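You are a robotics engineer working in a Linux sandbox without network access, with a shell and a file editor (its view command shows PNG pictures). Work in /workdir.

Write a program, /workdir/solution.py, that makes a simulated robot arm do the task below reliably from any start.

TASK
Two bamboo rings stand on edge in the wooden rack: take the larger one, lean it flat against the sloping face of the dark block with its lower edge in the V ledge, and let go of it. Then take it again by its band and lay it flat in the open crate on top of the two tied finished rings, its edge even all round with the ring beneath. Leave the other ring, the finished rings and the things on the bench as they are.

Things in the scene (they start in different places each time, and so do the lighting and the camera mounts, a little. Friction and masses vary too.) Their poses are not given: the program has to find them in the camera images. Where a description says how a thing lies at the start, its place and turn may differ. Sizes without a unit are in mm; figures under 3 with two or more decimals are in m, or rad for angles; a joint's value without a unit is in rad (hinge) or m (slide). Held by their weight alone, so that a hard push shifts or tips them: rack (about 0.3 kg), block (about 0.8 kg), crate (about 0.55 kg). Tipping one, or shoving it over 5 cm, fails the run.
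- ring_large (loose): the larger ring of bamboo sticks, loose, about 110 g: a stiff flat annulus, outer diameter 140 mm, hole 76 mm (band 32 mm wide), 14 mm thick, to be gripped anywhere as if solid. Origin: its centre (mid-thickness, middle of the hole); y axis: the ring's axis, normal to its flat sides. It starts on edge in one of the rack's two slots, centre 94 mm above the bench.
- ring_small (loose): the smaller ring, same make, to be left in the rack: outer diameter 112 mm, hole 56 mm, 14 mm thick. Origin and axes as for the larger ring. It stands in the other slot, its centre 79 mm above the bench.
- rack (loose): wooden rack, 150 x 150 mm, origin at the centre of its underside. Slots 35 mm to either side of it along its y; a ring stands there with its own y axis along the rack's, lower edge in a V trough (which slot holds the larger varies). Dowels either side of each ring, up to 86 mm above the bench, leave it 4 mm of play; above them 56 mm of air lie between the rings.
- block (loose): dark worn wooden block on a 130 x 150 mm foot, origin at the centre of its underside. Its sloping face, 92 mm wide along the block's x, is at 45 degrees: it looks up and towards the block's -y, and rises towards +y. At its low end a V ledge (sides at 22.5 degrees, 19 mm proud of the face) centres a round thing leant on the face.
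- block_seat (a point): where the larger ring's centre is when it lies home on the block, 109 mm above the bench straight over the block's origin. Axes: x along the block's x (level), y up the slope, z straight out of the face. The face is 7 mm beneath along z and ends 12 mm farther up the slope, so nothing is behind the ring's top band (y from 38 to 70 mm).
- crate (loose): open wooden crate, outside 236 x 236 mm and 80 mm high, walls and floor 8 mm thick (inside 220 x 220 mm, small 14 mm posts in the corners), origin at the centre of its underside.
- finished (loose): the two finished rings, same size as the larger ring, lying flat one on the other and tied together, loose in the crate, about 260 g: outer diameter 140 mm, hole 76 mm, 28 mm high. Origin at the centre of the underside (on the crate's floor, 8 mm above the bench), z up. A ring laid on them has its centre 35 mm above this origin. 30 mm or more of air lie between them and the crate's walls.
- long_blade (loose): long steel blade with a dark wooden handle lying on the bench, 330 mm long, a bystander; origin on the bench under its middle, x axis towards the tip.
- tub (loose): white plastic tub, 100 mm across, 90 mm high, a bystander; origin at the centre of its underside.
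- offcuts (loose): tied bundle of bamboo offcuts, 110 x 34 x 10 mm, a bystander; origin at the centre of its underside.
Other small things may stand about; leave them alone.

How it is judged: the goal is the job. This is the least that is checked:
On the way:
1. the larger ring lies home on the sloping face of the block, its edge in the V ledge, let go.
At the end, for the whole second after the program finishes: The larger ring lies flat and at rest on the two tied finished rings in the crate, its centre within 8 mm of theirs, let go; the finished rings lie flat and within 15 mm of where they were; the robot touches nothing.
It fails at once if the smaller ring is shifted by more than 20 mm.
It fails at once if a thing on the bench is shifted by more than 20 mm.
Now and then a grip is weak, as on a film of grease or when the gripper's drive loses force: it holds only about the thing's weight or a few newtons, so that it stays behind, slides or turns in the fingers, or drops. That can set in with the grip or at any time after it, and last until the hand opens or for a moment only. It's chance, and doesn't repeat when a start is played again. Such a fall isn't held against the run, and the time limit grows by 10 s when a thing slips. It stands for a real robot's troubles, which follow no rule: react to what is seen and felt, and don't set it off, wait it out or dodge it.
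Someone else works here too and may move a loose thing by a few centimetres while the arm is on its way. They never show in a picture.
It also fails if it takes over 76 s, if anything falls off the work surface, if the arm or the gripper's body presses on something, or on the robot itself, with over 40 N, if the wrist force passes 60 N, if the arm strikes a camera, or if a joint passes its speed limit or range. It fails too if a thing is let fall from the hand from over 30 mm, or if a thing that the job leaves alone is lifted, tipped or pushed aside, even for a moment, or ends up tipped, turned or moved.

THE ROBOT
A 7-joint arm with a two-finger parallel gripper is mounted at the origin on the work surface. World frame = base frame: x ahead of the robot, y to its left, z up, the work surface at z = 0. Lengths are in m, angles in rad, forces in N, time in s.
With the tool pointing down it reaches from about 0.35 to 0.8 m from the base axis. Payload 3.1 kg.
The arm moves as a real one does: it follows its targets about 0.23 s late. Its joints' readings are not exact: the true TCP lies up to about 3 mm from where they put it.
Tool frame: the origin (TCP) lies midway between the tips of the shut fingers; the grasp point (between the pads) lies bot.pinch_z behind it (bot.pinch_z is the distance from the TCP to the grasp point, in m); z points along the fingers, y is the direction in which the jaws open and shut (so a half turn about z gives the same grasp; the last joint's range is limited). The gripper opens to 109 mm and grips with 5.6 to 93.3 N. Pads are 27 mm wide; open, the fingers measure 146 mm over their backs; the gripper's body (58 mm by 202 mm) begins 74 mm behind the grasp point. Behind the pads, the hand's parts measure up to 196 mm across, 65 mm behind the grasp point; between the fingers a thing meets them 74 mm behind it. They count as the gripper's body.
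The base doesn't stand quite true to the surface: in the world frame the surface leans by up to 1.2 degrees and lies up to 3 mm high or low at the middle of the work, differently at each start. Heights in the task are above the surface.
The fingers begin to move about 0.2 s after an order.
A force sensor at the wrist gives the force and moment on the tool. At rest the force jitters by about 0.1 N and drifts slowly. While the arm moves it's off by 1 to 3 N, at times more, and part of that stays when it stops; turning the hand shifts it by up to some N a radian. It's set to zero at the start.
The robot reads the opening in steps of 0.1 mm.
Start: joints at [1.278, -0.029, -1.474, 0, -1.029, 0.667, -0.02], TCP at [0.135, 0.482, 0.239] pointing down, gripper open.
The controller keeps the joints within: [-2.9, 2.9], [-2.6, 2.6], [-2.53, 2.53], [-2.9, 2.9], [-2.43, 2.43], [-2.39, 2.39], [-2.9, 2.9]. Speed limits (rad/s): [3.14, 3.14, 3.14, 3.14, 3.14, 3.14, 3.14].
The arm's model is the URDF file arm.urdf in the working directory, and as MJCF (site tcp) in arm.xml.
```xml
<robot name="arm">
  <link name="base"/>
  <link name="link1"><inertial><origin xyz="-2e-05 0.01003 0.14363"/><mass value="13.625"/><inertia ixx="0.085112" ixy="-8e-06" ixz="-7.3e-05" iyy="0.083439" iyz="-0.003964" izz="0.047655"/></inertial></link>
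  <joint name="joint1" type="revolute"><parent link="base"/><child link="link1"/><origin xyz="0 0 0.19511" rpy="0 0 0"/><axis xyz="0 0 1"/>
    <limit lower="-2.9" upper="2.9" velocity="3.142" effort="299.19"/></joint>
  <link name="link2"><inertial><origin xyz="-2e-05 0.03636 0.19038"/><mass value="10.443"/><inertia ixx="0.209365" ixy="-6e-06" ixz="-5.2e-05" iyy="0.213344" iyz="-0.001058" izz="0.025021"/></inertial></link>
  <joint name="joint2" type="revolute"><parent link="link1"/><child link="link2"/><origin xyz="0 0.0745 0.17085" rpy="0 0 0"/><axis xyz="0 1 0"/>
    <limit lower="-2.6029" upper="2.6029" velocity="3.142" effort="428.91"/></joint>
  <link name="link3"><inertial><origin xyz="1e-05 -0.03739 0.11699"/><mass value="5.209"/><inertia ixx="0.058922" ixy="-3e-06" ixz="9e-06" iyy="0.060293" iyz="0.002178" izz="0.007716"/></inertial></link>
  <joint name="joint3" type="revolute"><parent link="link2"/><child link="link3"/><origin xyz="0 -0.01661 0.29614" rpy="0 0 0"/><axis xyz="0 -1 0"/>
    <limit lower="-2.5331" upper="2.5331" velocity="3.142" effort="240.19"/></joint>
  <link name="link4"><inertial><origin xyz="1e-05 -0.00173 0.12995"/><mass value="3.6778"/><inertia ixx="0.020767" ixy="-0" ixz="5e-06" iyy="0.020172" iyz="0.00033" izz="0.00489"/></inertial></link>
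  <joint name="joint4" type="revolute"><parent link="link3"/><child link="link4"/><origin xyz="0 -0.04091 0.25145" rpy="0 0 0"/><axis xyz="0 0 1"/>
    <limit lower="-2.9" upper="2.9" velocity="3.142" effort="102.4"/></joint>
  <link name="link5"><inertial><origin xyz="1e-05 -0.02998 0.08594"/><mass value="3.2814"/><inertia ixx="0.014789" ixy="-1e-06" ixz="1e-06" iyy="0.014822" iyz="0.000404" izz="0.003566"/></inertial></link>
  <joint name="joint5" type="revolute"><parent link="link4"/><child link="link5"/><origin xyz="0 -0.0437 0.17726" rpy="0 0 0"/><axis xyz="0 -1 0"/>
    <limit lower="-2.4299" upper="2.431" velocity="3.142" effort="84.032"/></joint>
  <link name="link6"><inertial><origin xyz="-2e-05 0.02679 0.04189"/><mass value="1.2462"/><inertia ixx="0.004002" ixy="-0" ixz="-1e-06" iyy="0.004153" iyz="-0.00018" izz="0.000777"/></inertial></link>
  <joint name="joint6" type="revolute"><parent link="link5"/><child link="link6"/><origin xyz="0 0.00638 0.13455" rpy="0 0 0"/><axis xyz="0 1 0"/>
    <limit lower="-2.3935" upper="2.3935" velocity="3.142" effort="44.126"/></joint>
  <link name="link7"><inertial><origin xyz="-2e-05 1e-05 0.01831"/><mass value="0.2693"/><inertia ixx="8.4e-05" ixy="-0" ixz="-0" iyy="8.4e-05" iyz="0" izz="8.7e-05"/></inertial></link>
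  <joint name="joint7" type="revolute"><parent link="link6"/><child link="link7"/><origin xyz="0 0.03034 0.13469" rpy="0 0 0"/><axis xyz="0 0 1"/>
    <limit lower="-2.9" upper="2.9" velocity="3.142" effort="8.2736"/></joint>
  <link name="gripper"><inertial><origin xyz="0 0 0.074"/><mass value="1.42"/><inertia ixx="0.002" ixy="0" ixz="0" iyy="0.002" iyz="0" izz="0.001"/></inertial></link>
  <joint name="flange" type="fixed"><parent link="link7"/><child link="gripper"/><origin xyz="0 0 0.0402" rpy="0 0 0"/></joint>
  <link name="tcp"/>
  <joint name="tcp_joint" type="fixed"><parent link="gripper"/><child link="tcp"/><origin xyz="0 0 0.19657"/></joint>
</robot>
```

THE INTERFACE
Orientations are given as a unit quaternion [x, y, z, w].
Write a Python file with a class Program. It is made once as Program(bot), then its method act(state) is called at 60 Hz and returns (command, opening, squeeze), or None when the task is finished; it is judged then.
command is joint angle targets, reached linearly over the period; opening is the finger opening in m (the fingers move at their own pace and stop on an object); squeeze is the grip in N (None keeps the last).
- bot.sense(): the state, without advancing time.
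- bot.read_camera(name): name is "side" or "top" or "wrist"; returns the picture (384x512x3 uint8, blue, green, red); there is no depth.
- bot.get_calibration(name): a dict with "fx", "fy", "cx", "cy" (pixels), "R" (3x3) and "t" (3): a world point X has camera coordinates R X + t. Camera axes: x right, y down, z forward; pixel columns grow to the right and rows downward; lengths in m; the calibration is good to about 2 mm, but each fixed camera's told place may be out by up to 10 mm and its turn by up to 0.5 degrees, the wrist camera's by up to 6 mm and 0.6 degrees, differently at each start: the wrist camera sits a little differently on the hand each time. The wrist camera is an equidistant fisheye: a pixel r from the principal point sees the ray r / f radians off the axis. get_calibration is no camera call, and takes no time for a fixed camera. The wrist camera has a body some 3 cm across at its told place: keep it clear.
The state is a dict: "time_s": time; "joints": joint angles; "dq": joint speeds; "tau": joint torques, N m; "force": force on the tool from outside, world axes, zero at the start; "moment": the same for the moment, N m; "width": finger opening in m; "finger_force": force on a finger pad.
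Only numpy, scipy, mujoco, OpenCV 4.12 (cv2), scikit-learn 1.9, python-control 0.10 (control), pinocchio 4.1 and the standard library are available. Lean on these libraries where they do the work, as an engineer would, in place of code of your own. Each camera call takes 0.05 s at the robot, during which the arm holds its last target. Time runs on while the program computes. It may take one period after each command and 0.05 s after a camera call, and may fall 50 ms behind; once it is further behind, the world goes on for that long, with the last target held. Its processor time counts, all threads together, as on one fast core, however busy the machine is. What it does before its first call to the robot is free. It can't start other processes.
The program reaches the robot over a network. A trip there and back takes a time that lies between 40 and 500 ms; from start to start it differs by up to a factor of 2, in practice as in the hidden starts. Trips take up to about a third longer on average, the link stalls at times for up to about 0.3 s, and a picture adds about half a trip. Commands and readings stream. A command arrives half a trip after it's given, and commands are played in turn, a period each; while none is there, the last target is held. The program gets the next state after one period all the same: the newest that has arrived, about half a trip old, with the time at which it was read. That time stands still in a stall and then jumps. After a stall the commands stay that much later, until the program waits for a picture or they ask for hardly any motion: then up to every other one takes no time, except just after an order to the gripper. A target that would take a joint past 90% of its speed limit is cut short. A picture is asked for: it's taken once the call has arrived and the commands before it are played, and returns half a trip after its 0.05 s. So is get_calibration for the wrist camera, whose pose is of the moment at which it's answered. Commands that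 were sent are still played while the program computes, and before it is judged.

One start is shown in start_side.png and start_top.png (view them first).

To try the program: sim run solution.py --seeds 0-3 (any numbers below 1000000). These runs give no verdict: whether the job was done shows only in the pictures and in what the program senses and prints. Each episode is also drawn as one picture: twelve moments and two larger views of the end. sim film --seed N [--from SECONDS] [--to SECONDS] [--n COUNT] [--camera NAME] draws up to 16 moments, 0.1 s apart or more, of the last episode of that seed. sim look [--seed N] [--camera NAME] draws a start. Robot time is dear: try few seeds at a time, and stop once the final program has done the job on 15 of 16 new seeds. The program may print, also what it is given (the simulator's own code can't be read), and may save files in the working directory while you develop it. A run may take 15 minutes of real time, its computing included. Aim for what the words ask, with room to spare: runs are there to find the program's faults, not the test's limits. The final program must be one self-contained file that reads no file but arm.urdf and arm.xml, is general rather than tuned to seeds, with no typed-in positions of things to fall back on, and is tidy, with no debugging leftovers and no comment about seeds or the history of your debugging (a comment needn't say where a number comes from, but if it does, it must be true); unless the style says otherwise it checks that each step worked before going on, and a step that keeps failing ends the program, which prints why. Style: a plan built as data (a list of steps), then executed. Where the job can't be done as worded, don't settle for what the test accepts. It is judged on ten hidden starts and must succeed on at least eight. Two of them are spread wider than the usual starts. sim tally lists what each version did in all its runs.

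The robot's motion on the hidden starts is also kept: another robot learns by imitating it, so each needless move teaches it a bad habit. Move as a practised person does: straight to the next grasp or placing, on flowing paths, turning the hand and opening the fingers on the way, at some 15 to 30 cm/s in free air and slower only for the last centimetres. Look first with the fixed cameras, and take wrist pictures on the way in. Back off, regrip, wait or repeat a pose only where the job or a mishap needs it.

View /workdir/start_side.png

View /workdir/start_top.png

```bash
cd /workdir; ls -la; cat arm.xml; sim --help; nproc; python -V
```

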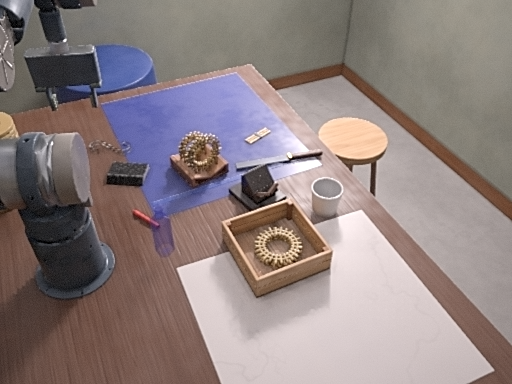

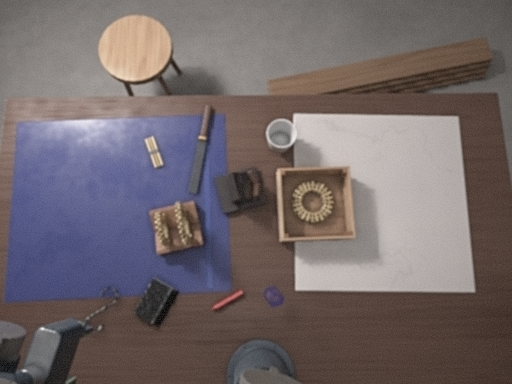

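```text
total 580
drwxr-xr-x  3 agent agent   4096 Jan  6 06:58 .
drwxr-xr-x 23 root  root    4096 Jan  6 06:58 ..
-rw-r--r--  1 agent agent   3497 Jan  1  1970 arm.urdf
-rw-r--r--  1 agent agent   2431 Jan  1  1970 arm.xml
drwxr-xr-x  2 agent agent   4096 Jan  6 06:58 pics
-rw-r--r--  1 agent agent 291257 Jan  1  1970 start_side.png
-rw-r--r--  1 agent agent 278473 Jan  1  1970 start_top.png
<mujoco model="arm">
  <compiler angle="radian" eulerseq="XYZ"/>
  <worldbody>
    <body name="link1" pos="0 0 0.19511" euler="0 0 0">
      <joint name="joint1" axis="0 0 1" range="-2.9 2.9" armature="8.43"/>
      <inertial pos="-2e-05 0.01003 0.14363" mass="13.625" fullinertia="0.085112 0.083439 0.047655 -8e-06 -7.3e-05 -0.003964"/>
      <body name="link2" pos="0 0.0745 0.17085" euler="0 0 0">
        <joint name="joint2" axis="0 1 0" range="-2.6029 2.6029" armature="14.2"/>
        <inertial pos="-2e-05 0.03636 0.19038" mass="10.443" fullinertia="0.209365 0.213344 0.025021 -6e-06 -5.2e-05 -0.001058"/>
        <body name="link3" pos="0 -0.01661 0.29614" euler="0 0 0">
          <joint name="joint3" axis="0 -1 0" range="-2.5331 2.5331" armature="4.96"/>
          <inertial pos="1e-05 -0.03739 0.11699" mass="5.209" fullinertia="0.058922 0.060293 0.007716 -3e-06 9e-06 0.002178"/>
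          <body name="link4" pos="0 -0.04091 0.25145" euler="0 0 0">
            <joint name="joint4" axis="0 0 1" range="-2.9 2.9" armature="1.03"/>
            <inertial pos="1e-05 -0.00173 0.12995" mass="3.6778" fullinertia="0.020767 0.020172 0.00489 -0 5e-06 0.00033"/>
            <body name="link5" pos="0 -0.0437 0.17726" euler="0 0 0">
              <joint name="joint5" axis="0 -1 0" range="-2.4299 2.431" armature="0.686"/>
              <inertial pos="1e-05 -0.02998 0.08594" mass="3.2814" fullinertia="0.014789 0.014822 0.003566 -1e-06 1e-06 0.000404"/>
              <body name="link6" pos="0 0.00638 0.13455" euler="0 0 0">
                <joint name="joint6" axis="0 1 0" range="-2.3935 2.3935" armature="0.344"/>
                <inertial pos="-2e-05 0.02679 0.04189" mass="1.2462" fullinertia="0.004002 0.004153 0.000777 -0 -1e-06 -0.00018"/>
                <body name="link7" pos="0 0.03034 0.13469" euler="0 0 0">
                  <joint name="joint7" axis="0 0 1" range="-2.9 2.9" armature="0.0209"/>
                  <inertial pos="-2e-05 1e-05 0.01831" mass="0.2693" fullinertia="8.4e-05 8.4e-05 8.7e-05 -0 -0 0"/>
                  <body name="gripper" pos="0 0 0.0402" euler="0 0 0">
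                    <inertial pos="0 0 0.074" mass="1.42" diaginertia="0.002 0.002 0.001"/>
                    <site name="tcp" pos="0 0 0.19657"/>
                  </body>
                </body>
              </body>
            </body>
          </body>
        </body>
      </body>
    </body>
  </worldbody>
</mujoco>usage: sim [-h] {run,look,film,tally} ...

positional arguments:
  {run,look,film,tally}

options:
  -h, --help            show this help message and exit
4
Python 3.13.15
```

```bash
cd /workdir; for c in run look film tally; do sim $c --help; done; ls pics; sim tally; python -c "import matplotlib" ; python -c "import PIL"; pip list 2>/dev/null
```

```text
usage: sim run [-h] [--seeds SEEDS] [--film] program

positional arguments:
  program

options:
  -h, --help     show this help message and exit
  --seeds SEEDS
  --film
usage: sim look [-h] [--seed SEED] [--camera CAMERA]

options:
  -h, --help       show this help message and exit
  --seed SEED
  --camera CAMERA
usage: sim film [-h] [--seed SEED] [--from START] [--to STOP] [--n N]
                [--camera CAMERA]

options:
  -h, --help       show this help message and exit
  --seed SEED
  --from START
  --to STOP
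  --n N
  --camera CAMERA
usage: sim tally [-h] [program]

positional arguments:
  program

options:
  -h, --help  show this help message and exit
no runs yet
```

```bash
cd /workdir; for s in 0 1; do sim look --seed $s; done; sim look --seed 0 --camera wrist; ls -la pics; python -c "import matplotlib; print(matplotlib.__version__)"; python -c "import mujoco; print(mujoco.__version__)"
```

```text
picture: /workdir/pics/look_1.png
picture: /workdir/pics/look_2.png
picture: /workdir/pics/look_3.png
total 836
drwxr-xr-x 2 agent agent   4096 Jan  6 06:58 .
drwxr-xr-x 4 agent agent   4096 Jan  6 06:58 ..
-rw-r--r-- 1 agent agent 295024 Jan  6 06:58 look_1.png
-rw-r--r-- 1 agent agent 299143 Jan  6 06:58 look_2.png
-rw-r--r-- 1 agent agent 243945 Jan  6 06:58 look_3.png
3.11.2
3.10.0
```

View /workdir/pics/look_1.png

View /workdir/pics/look_2.png

View /workdir/pics/look_3.png

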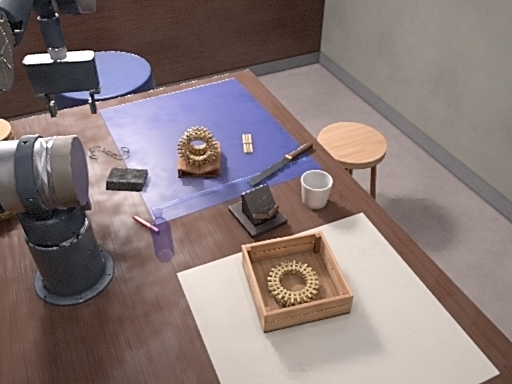

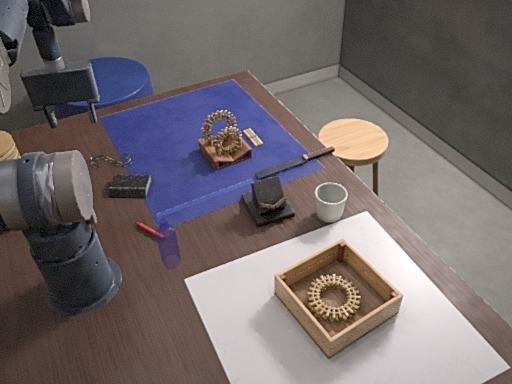

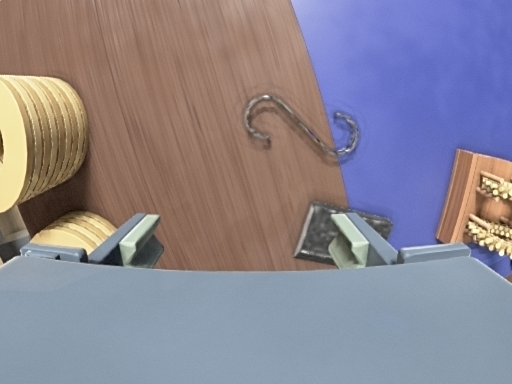

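```bash
cd /workdir; mkdir -p dev data; cat > dev/grab.py <<'E'
import numpy as np, pickle, time, os
class Program:
    def __init__(s, bot):
        d={}
        print(bot.pinch_z, [a for a in dir(bot) if not a.startswith('_')])
        d['s0']=bot.sense()
        for n in ('top','side','wrist'):
            d[n]=bot.read_camera(n); print(n,bot.sense()['time_s']); d[n+'_cal']=bot.get_calibration(n); print(n,bot.sense()['time_s'])
        print(d['s0'],d['top_cal'],d['side_cal'],d['wrist_cal'])
        pickle.dump(d,open('/workdir/data/g_%d.pkl'%time.time_ns(),'wb'))
    def act(s,st): return None
E
time sim run dev/grab.py --seeds 0-1; ls data
```

```text
seed 0: ran (1.91 s)
  peaks (forces smoothed over 0.04 s; joint_speed as a share of its limit): {'wrist_N': 0.64, 'joint_speed': 0.0}
  printed:
    0.0115 ['Unreachable', 'get_calibration', 'pinch_z', 'read_camera', 'sense']
    top 0.1333
    top 0.1333
    side 0.3083
    side 0.3083
    wrist 0.4833
    wrist 0.5667
    {'time_s': 0.0, 'joints': array([ 1.27800103e+00, -2.19017738e-02, -1.48628861e+00,  1.38016404e-03,
           -1.03156451e+00,  6.67026979e-01, -1.99848921e-02]), 'dq': array([-7.48173849e-04, -5.65853769e-03,  5.34093476e-03, -6.03222960e-04,
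            3.30342026e-03, -3.57460751e-04, -6.86439544e-05]), 'tau': array([-1.19501899e-01, -4.93979242e+01,  4.93524162e+01, -2.66269095e+00,
            3.49475133e+00,  2.57386789e-02,  5.87972982e-02]), 'force': array([0., 0., 0.]), 'moment': array([-0.00294334, -0.00190386, -0.00442725]), 'finger_force': 0.0, 'width': 0.10935399999999999} {'fx': 353.24725995994817, 'fy': 353.24725995994817, 'cx': 253.9772720895416, 'cy': 194.84372164040627, 'R': array([[-0.02867841, -0.99949658, -0.0135696 ],
           [-0.97877295,  0.03083458, -0.20261475],
           [ 0.20293117,  0.00747089, -0.9791645 ]]), 't': array([0.02717351, 0.5944818 , 1.11462235])} {'fx': 488.635487837188, 'fy': 488.635487837188, 'cx': 261.2344518046124, 'cy': 188.7241111020336, 'R': array([[ 0.90030775, -0.43524597, -0.00262676],
           [-0.28624306, -0.58752683, -0.75688648],
           [ 0.3278885 ,  0.68218265, -0.65354109]]), 't': array([-0.52008922,  0.24190398,  1.38190558])} {'fx': 297.3186396354542, 'fy': 297.3186396354542, 'cx': 256.8958810618135, 'cy': 186.36380927088442, 'R': array([[ 0.96310475, -0.26910695, -0.00326878],
           [-0.2589557 , -0.92994538,  0.26104317],
           [-0.07328832, -0.25056545, -0.96532159]]), 't': array([-0.00780133,  0.44180372,  0.538074  ])}
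seed 1: ran (1.88 s)
  peaks (forces smoothed over 0.04 s; joint_speed as a share of its limit): {'wrist_N': 0.65, 'joint_speed': 0.0}
  printed:
    0.0115 ['Unreachable', 'get_calibration', 'pinch_z', 'read_camera', 'sense']
    top 0.1333
    top 0.1333
    side 0.3
    side 0.3
    wrist 0.4583
    wrist 0.55
    {'time_s': 0.0, 'joints': array([ 1.27814721e+00, -2.20415009e-02, -1.48632026e+00,  1.47421535e-03,
           -1.03166415e+00,  6.67142197e-01, -2.00031969e-02]), 'dq': array([-0.00044778, -0.00516686,  0.00815121,  0.00045641,  0.00379267,
           -0.00052269,  0.00058238]), 'tau': array([-8.95222519e-01, -4.83556197e+01,  4.94576051e+01, -2.76734414e+00,
            3.71744908e+00, -2.02583548e-02,  5.76287463e-02]), 'force': array([0., 0., 0.]), 'moment': array([ 0.00436886, -0.00999574,  0.00295734]), 'finger_force': 0.0, 'width': 0.10935399999999999} {'fx': 353.24725995994817, 'fy': 353.24725995994817, 'cx': 253.9772720895416, 'cy': 194.84372164040627, 'R': array([[-0.04044458, -0.99912874, -0.01029516],
           [-0.97991771,  0.04167621, -0.19499842],
           [ 0.19525759,  0.00220178, -0.98074952]]), 't': array([0.05439453, 0.58579172, 1.1384037 ])} {'fx': 488.635487837188, 'fy': 488.635487837188, 'cx': 261.2344518046124, 'cy': 188.7241111020336, 'R': array([[ 0.88793021, -0.45855303, -0.03618099],
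           [-0.33370642, -0.58804689, -0.73677736],
           [ 0.31657537,  0.66628071, -0.67516668]]), 't': array([-0.50864345,  0.26960798,  1.38827823])} {'fx': 297.3186396354542, 'fy': 297.3186396354542, 'cx': 256.8958810618135, 'cy': 186.36380927088442, 'R': array([[ 0.96314484, -0.26896203, -0.00338174],
           [-0.25877674, -0.92995558,  0.26118428],
           [-0.07339352, -0.25068318, -0.96528303]]), 't': array([-0.0077293 ,  0.44165009,  0.53813361])}
2 run
g_1799218731408303654.pkl
g_1799218731424547916.pkl

real	0m4.112s
user	0m0.035s
sys	0m0.000s
```

```bash
cd /workdir; sed -i '/print/d' dev/grab.py; cat > dev/grab.py <<'E'
import numpy as np, pickle, time, os
class Program:
    def __init__(s, bot):
        d={}
        d['s0']=bot.sense()
        for n in ('top','side','wrist'):
            d[n]=bot.read_camera(n); d[n+'_cal']=bot.get_calibration(n)
        pickle.dump(d,open('/workdir/data/g_%d.pkl'%time.time_ns(),'wb'))
        print(round(d['top_cal']['t'][0],5),bot.sense()['time_s'])
    def act(s,st): return None
E
sim run dev/grab.py --seeds 2-15 | grep -v -e peaks -e printed > data/log.txt; cat data/log.txt | paste - -
cat > dev/name.py <<'E'
import pickle,glob,re,os
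txt=open('data/log.txt').read()
m={float(b):int(a) for a,b in re.findall(r'seed (\d+):.*\n\s+(\S+)',txt)}
m[0.02717]=0;m[0.05439]=1
for f in glob.glob('data/g_*.pkl'):
    d=pickle.load(open(f,'rb')); os.rename(f,'data/s%d.pkl'%m[round(d['top_cal']['t'][0],5)])
E
python dev/name.py
cat > dev/mont.py <<'E'
import pickle,cv2,numpy as np
for k in range(2):
  t=[cv2.resize(pickle.load(open(f'data/s{i}.pkl','rb'))['top'][90:310,110:410],None,fx=1.6,fy=1.6,interpolation=cv2.INTER_CUBIC) for i in range(8*k,8*k+8)]
  cv2.imwrite(f'pics/m{k}.png',np.vstack([np.hstack(t[:4]),np.hstack(t[4:])]))
E
python dev/mont.py
```

View /workdir/pics/m0.png

View /workdir/pics/m1.png

```text
seed 2: ran (1.91 s)	    0.07662 0.5667
seed 3: ran (1.92 s)	    0.0209 0.575
seed 4: ran (1.82 s)	    -0.02021 0.4917
seed 5: ran (2.06 s)	    0.07833 0.7083
seed 6: ran (2.08 s)	    -0.00078 0.725
seed 7: ran (2.0 s)	    -0.03113 0.65
seed 8: ran (2.11 s)	    -0.01389 0.75
seed 9: ran (1.86 s)	    0.04832 0.525
seed 10: ran (1.84 s)	    -0.00589 0.5083
seed 11: ran (2.09 s)	    -0.00364 0.7333
seed 12: ran (2.03 s)	    0.01439 0.6833
seed 13: ran (1.98 s)	    0.03366 0.6333
seed 14: ran (1.98 s)	    0.00419 0.6333
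seed 15: ran (2.07 s)	    0.02868 0.7167
14 run
```

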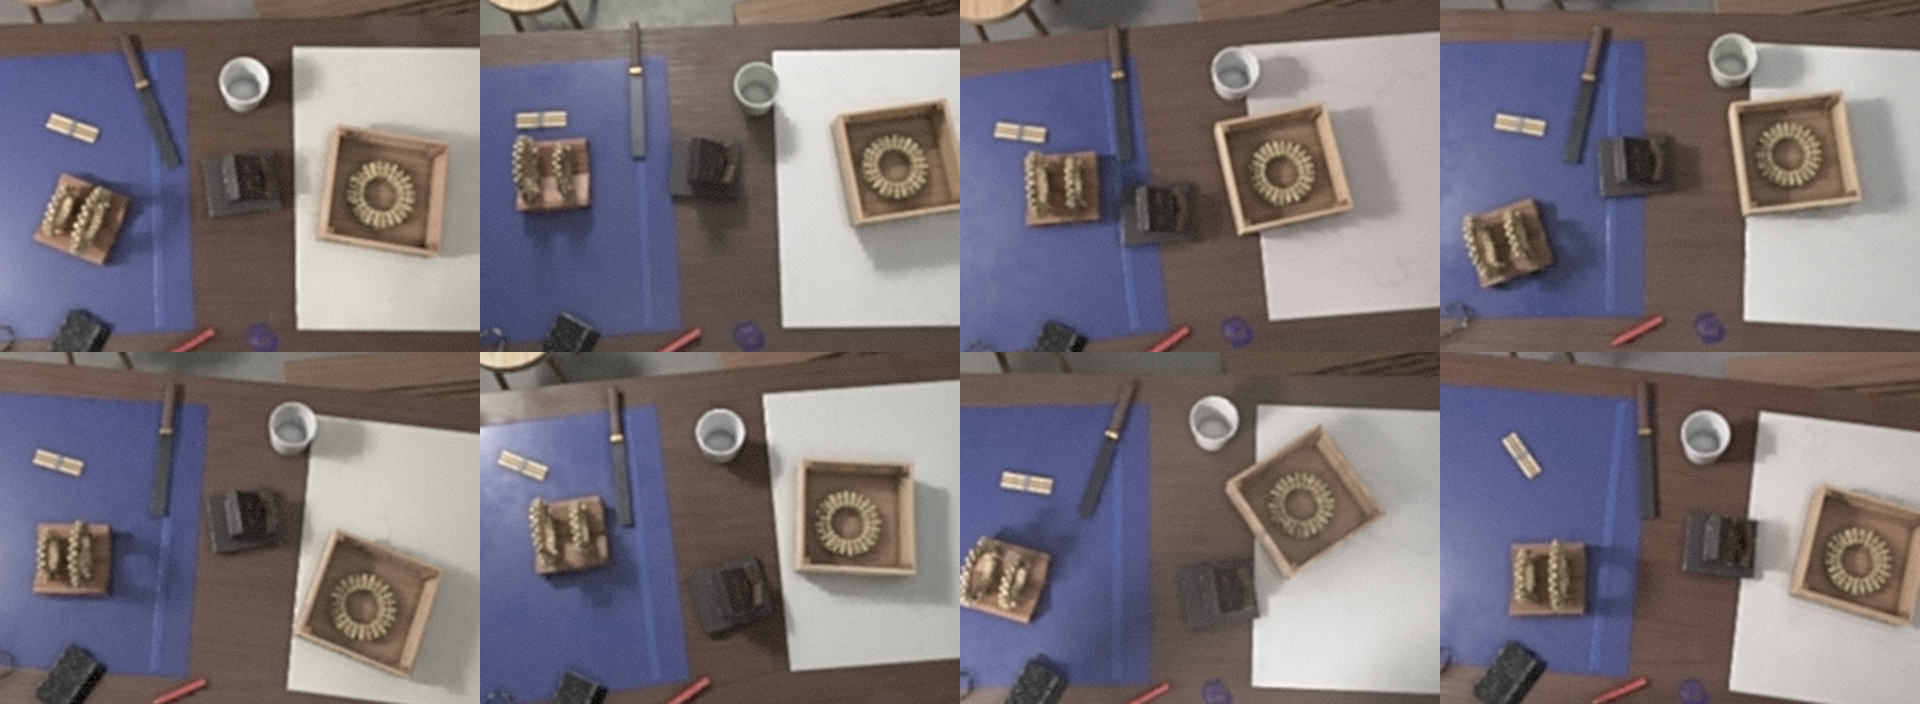

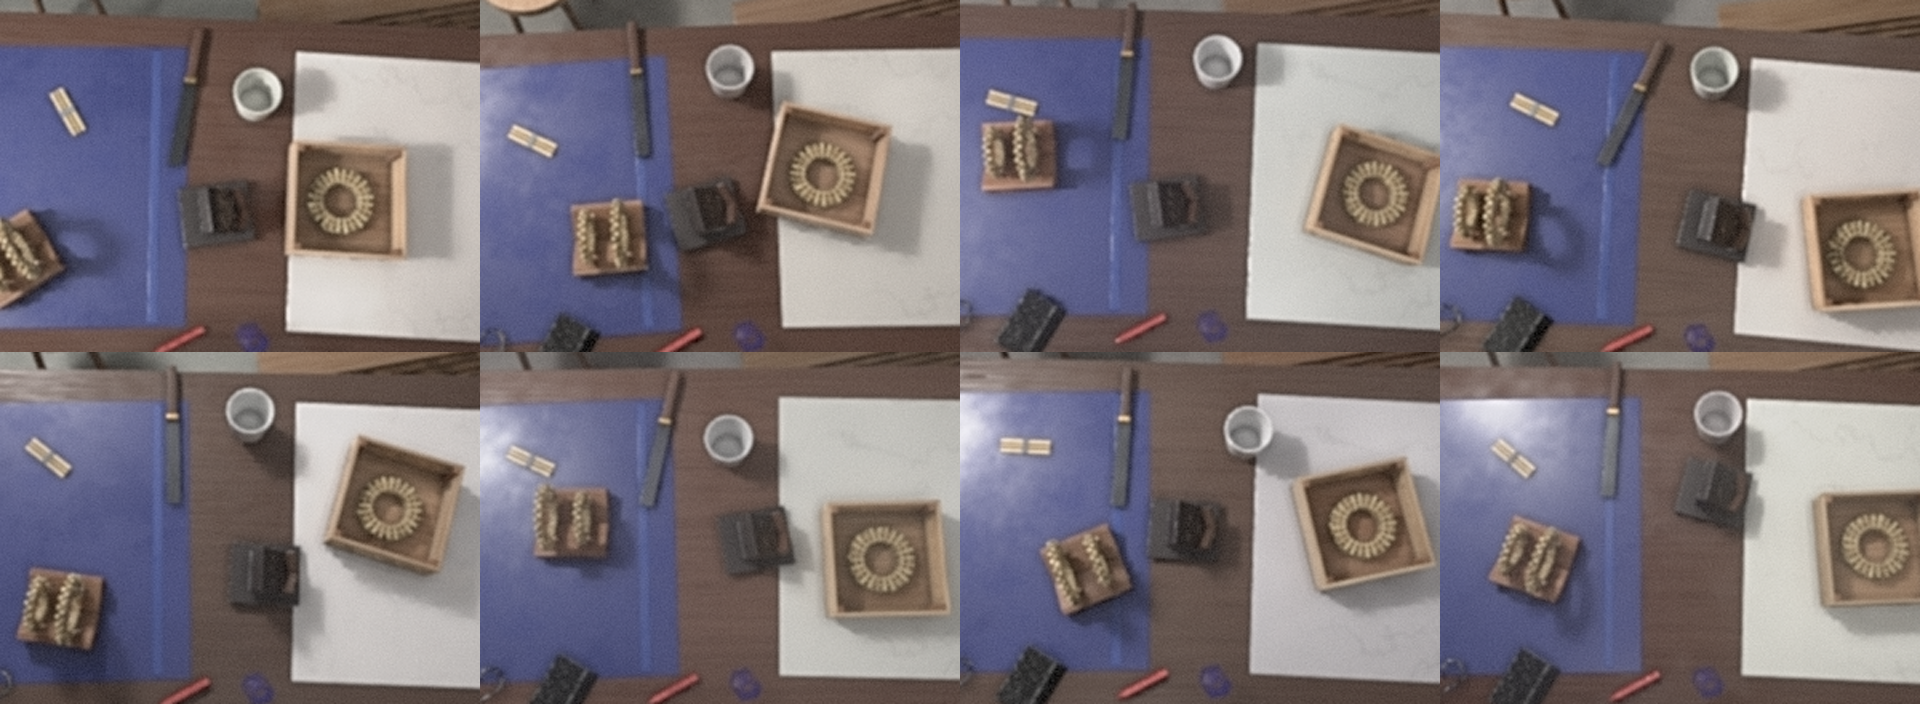

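```bash
cd /workdir; cat > dev/a.py <<'E'
import pickle,cv2,numpy as np,mujoco
np.set_printoptions(precision=4,suppress=True)
m=mujoco.MjModel.from_xml_path('arm.xml');D=mujoco.MjData(m)
for i in range(6):
    d=pickle.load(open(f'data/s{i}.pkl','rb'))
    D.qpos[:]=d['s0']['joints'];mujoco.mj_kinematics(m,D)
    R=D.site_xmat[0].reshape(3,3);p=D.site_xpos[0]
    c=d['wrist_cal'];C=-c['R'].T@c['t']
    print(R.T@(C-p),(R.T@c['R'].T).ravel(),[(-d[n+'_cal']['R'].T@d[n+'_cal']['t']) for n in('top','side')])
print(R,p)
t=[cv2.resize(pickle.load(open(f'data/s{i}.pkl','rb'))['side'][100:280,150:350],None,fx=3.2,fy=3.2,interpolation=cv2.INTER_CUBIC) for i in range(6)]
cv2.imwrite(f'pics/m0.png',np.vstack([np.hstack(t[:3]),np.hstack(t[3:])]))
t=[cv2.resize(pickle.load(open(f'data/s{i}.pkl','rb'))['wrist'][180:300],None,fx=3,fy=3,interpolation=cv2.INTER_CUBIC) for i in range(4)]
cv2.imwrite(f'pics/m1.png',np.vstack(t))
E
python dev/a.py
```

View /workdir/pics/m0.png

View /workdir/pics/m1.png

```text
[-0.0703 -0.0094 -0.1769] [-0.0002  0.9707  0.2404 -1.     -0.0006  0.0014  0.0015 -0.2404  0.9707] [array([0.3565, 0.0005, 1.2122]), array([ 0.0844, -1.027 ,  1.0849])]
[-0.0702 -0.0094 -0.1769] [-0.0002  0.9707  0.2404 -1.     -0.0006  0.0014  0.0015 -0.2404  0.9707] [array([0.3539, 0.0274, 1.2313]), array([ 0.1021, -0.9997,  1.1176])]
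[-0.0703 -0.0095 -0.1769] [-0.0002  0.9707  0.2403 -1.     -0.0005  0.0014  0.0015 -0.2403  0.9707] [array([0.3442, 0.024 , 1.236 ]), array([ 0.0771, -1.0101,  1.1144])]
[-0.0703 -0.0095 -0.1769] [-0.0002  0.9707  0.2403 -1.     -0.0006  0.0014  0.0015 -0.2403  0.9707] [array([0.3366, 0.0175, 1.2304]), array([ 0.0419, -0.9934,  1.0776])]
[-0.0704 -0.0095 -0.1773] [-0.0002  0.9709  0.2396 -1.     -0.0005  0.0013  0.0014 -0.2396  0.9709] [array([0.3499, 0.0167, 1.2349]), array([ 0.1124, -1.0254,  1.1354])]
[-0.0703 -0.0095 -0.177 ] [-0.0002  0.9707  0.2402 -1.     -0.0005  0.0014  0.0015 -0.2402  0.9707] [array([0.3461, 0.0157, 1.2173]), array([ 0.0649, -1.0236,  1.0977])]
[[-0.2692 -0.9631 -0.0074]
 [-0.9629  0.2693 -0.02  ]
 [ 0.0212  0.0018 -0.9998]] [0.132  0.475  0.2287]
```

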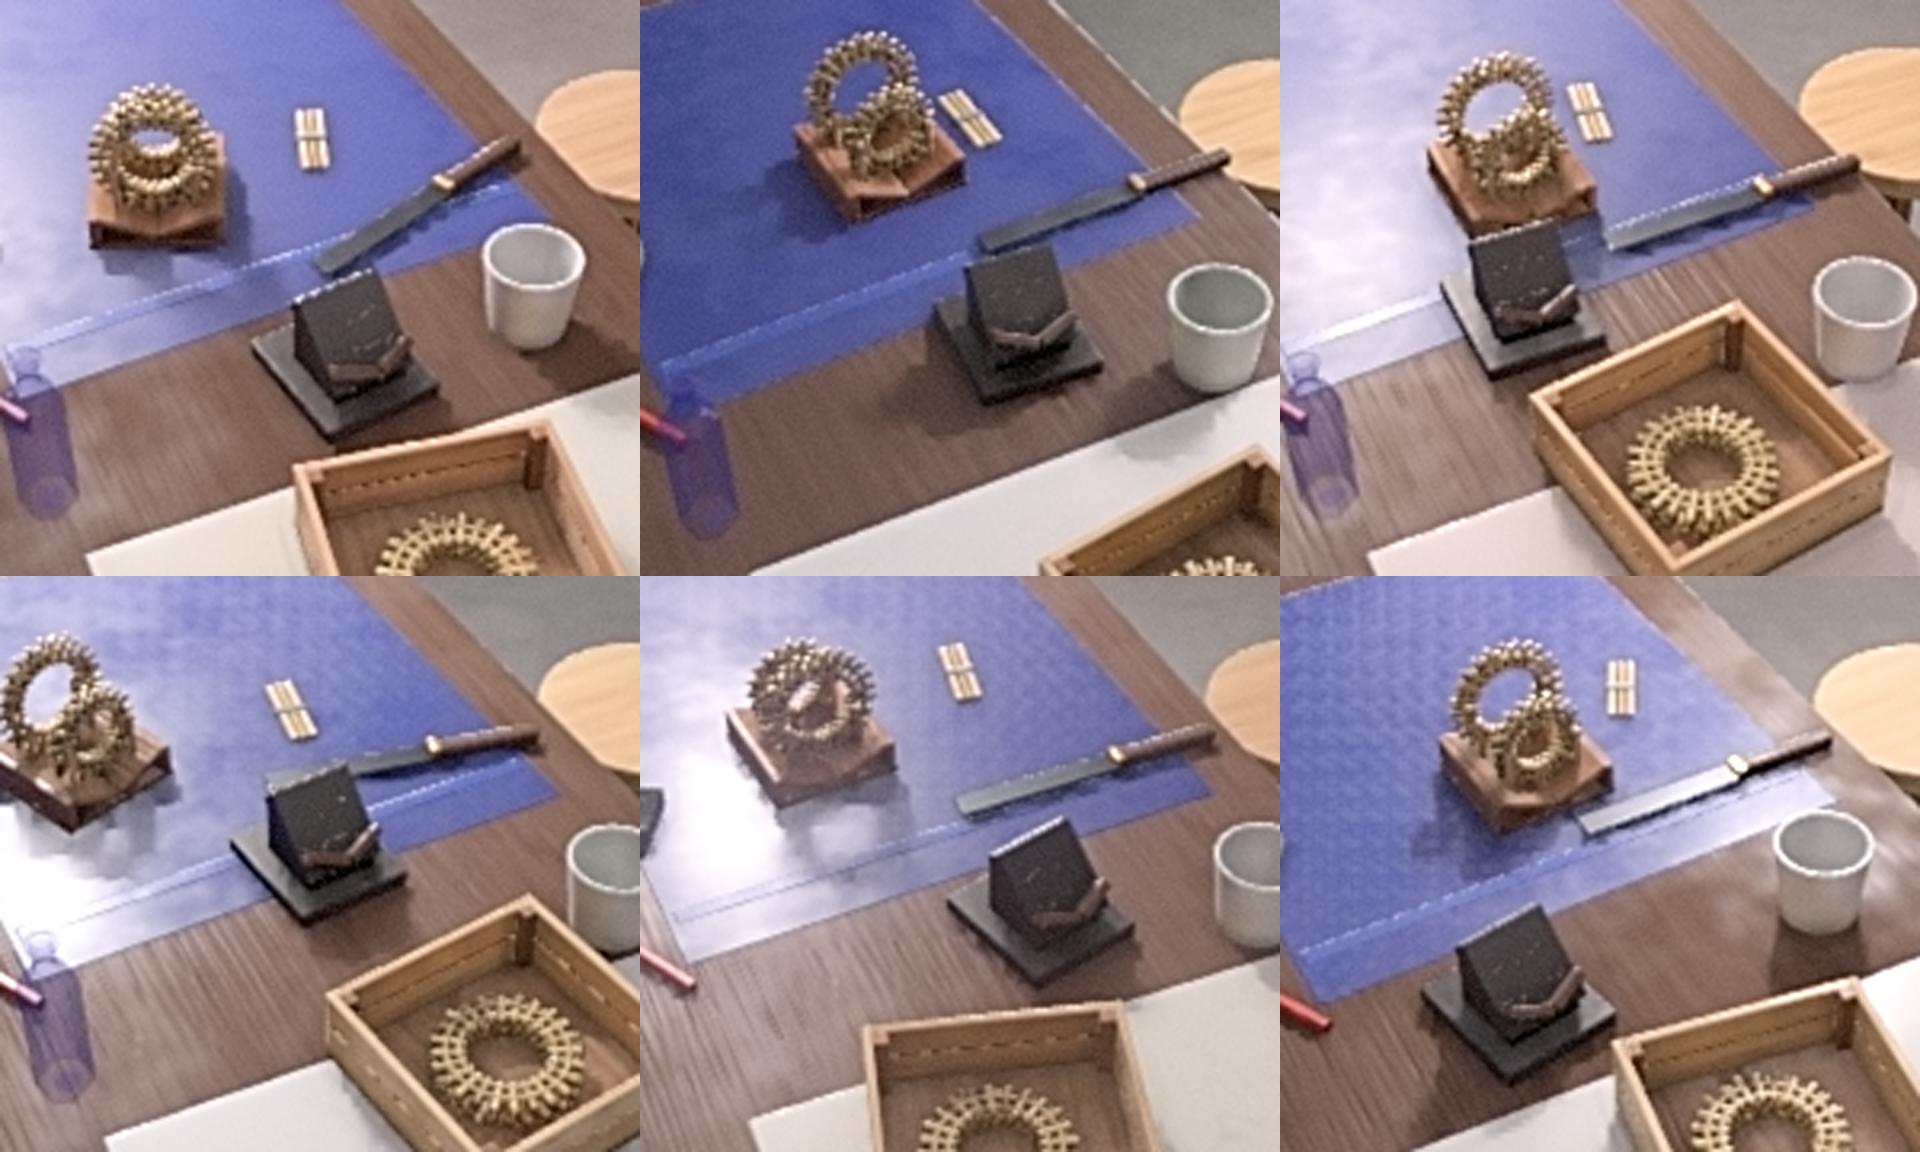

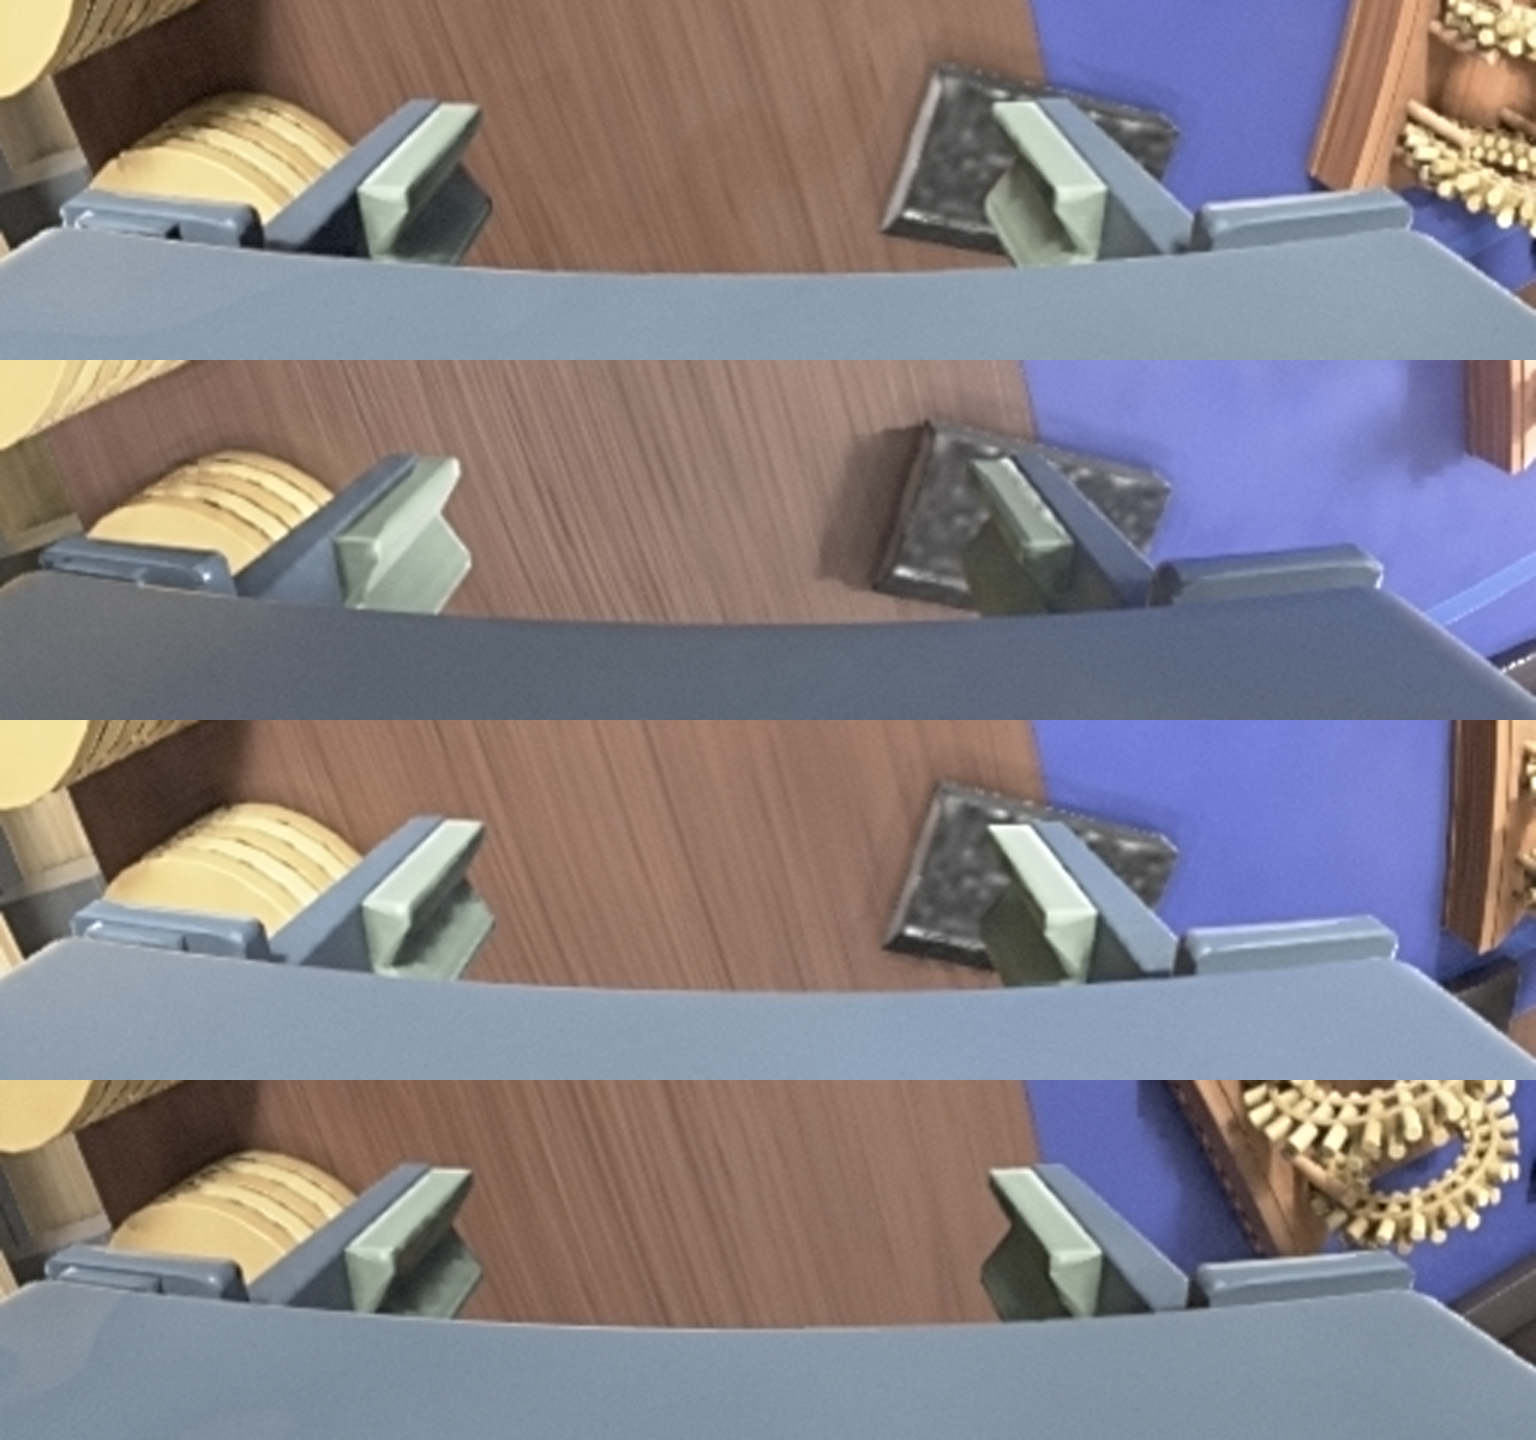

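```bash
cd /workdir; cat > dev/a.py <<'E'
import pickle,cv2,numpy as np
rows=[]
for i in (0,1,3,4,6,13):
    d=pickle.load(open(f'data/s{i}.pkl','rb'));r=[]
    for im in (d['top'][100:290,110:410],d['side'][110:330,150:400]):
        im=cv2.resize(im,(300,220))
        f=np.log(cv2.GaussianBlur(im.astype(np.float32),(0,0),1.0)+8)
        b,g,rr=cv2.split(f)
        y=(g-b)-0.9*(rr-g)
        s=rr-b
        r+=[im]+[cv2.applyColorMap(np.clip(v,0,255).astype(np.uint8),cv2.COLORMAP_JET) for v in (128+y*400,128+(rr-g)*400)]
    rows.append(np.hstack(r))
cv2.imwrite('pics/m0.png',np.vstack(rows))
E
python dev/a.py
```

View /workdir/pics/m0.png

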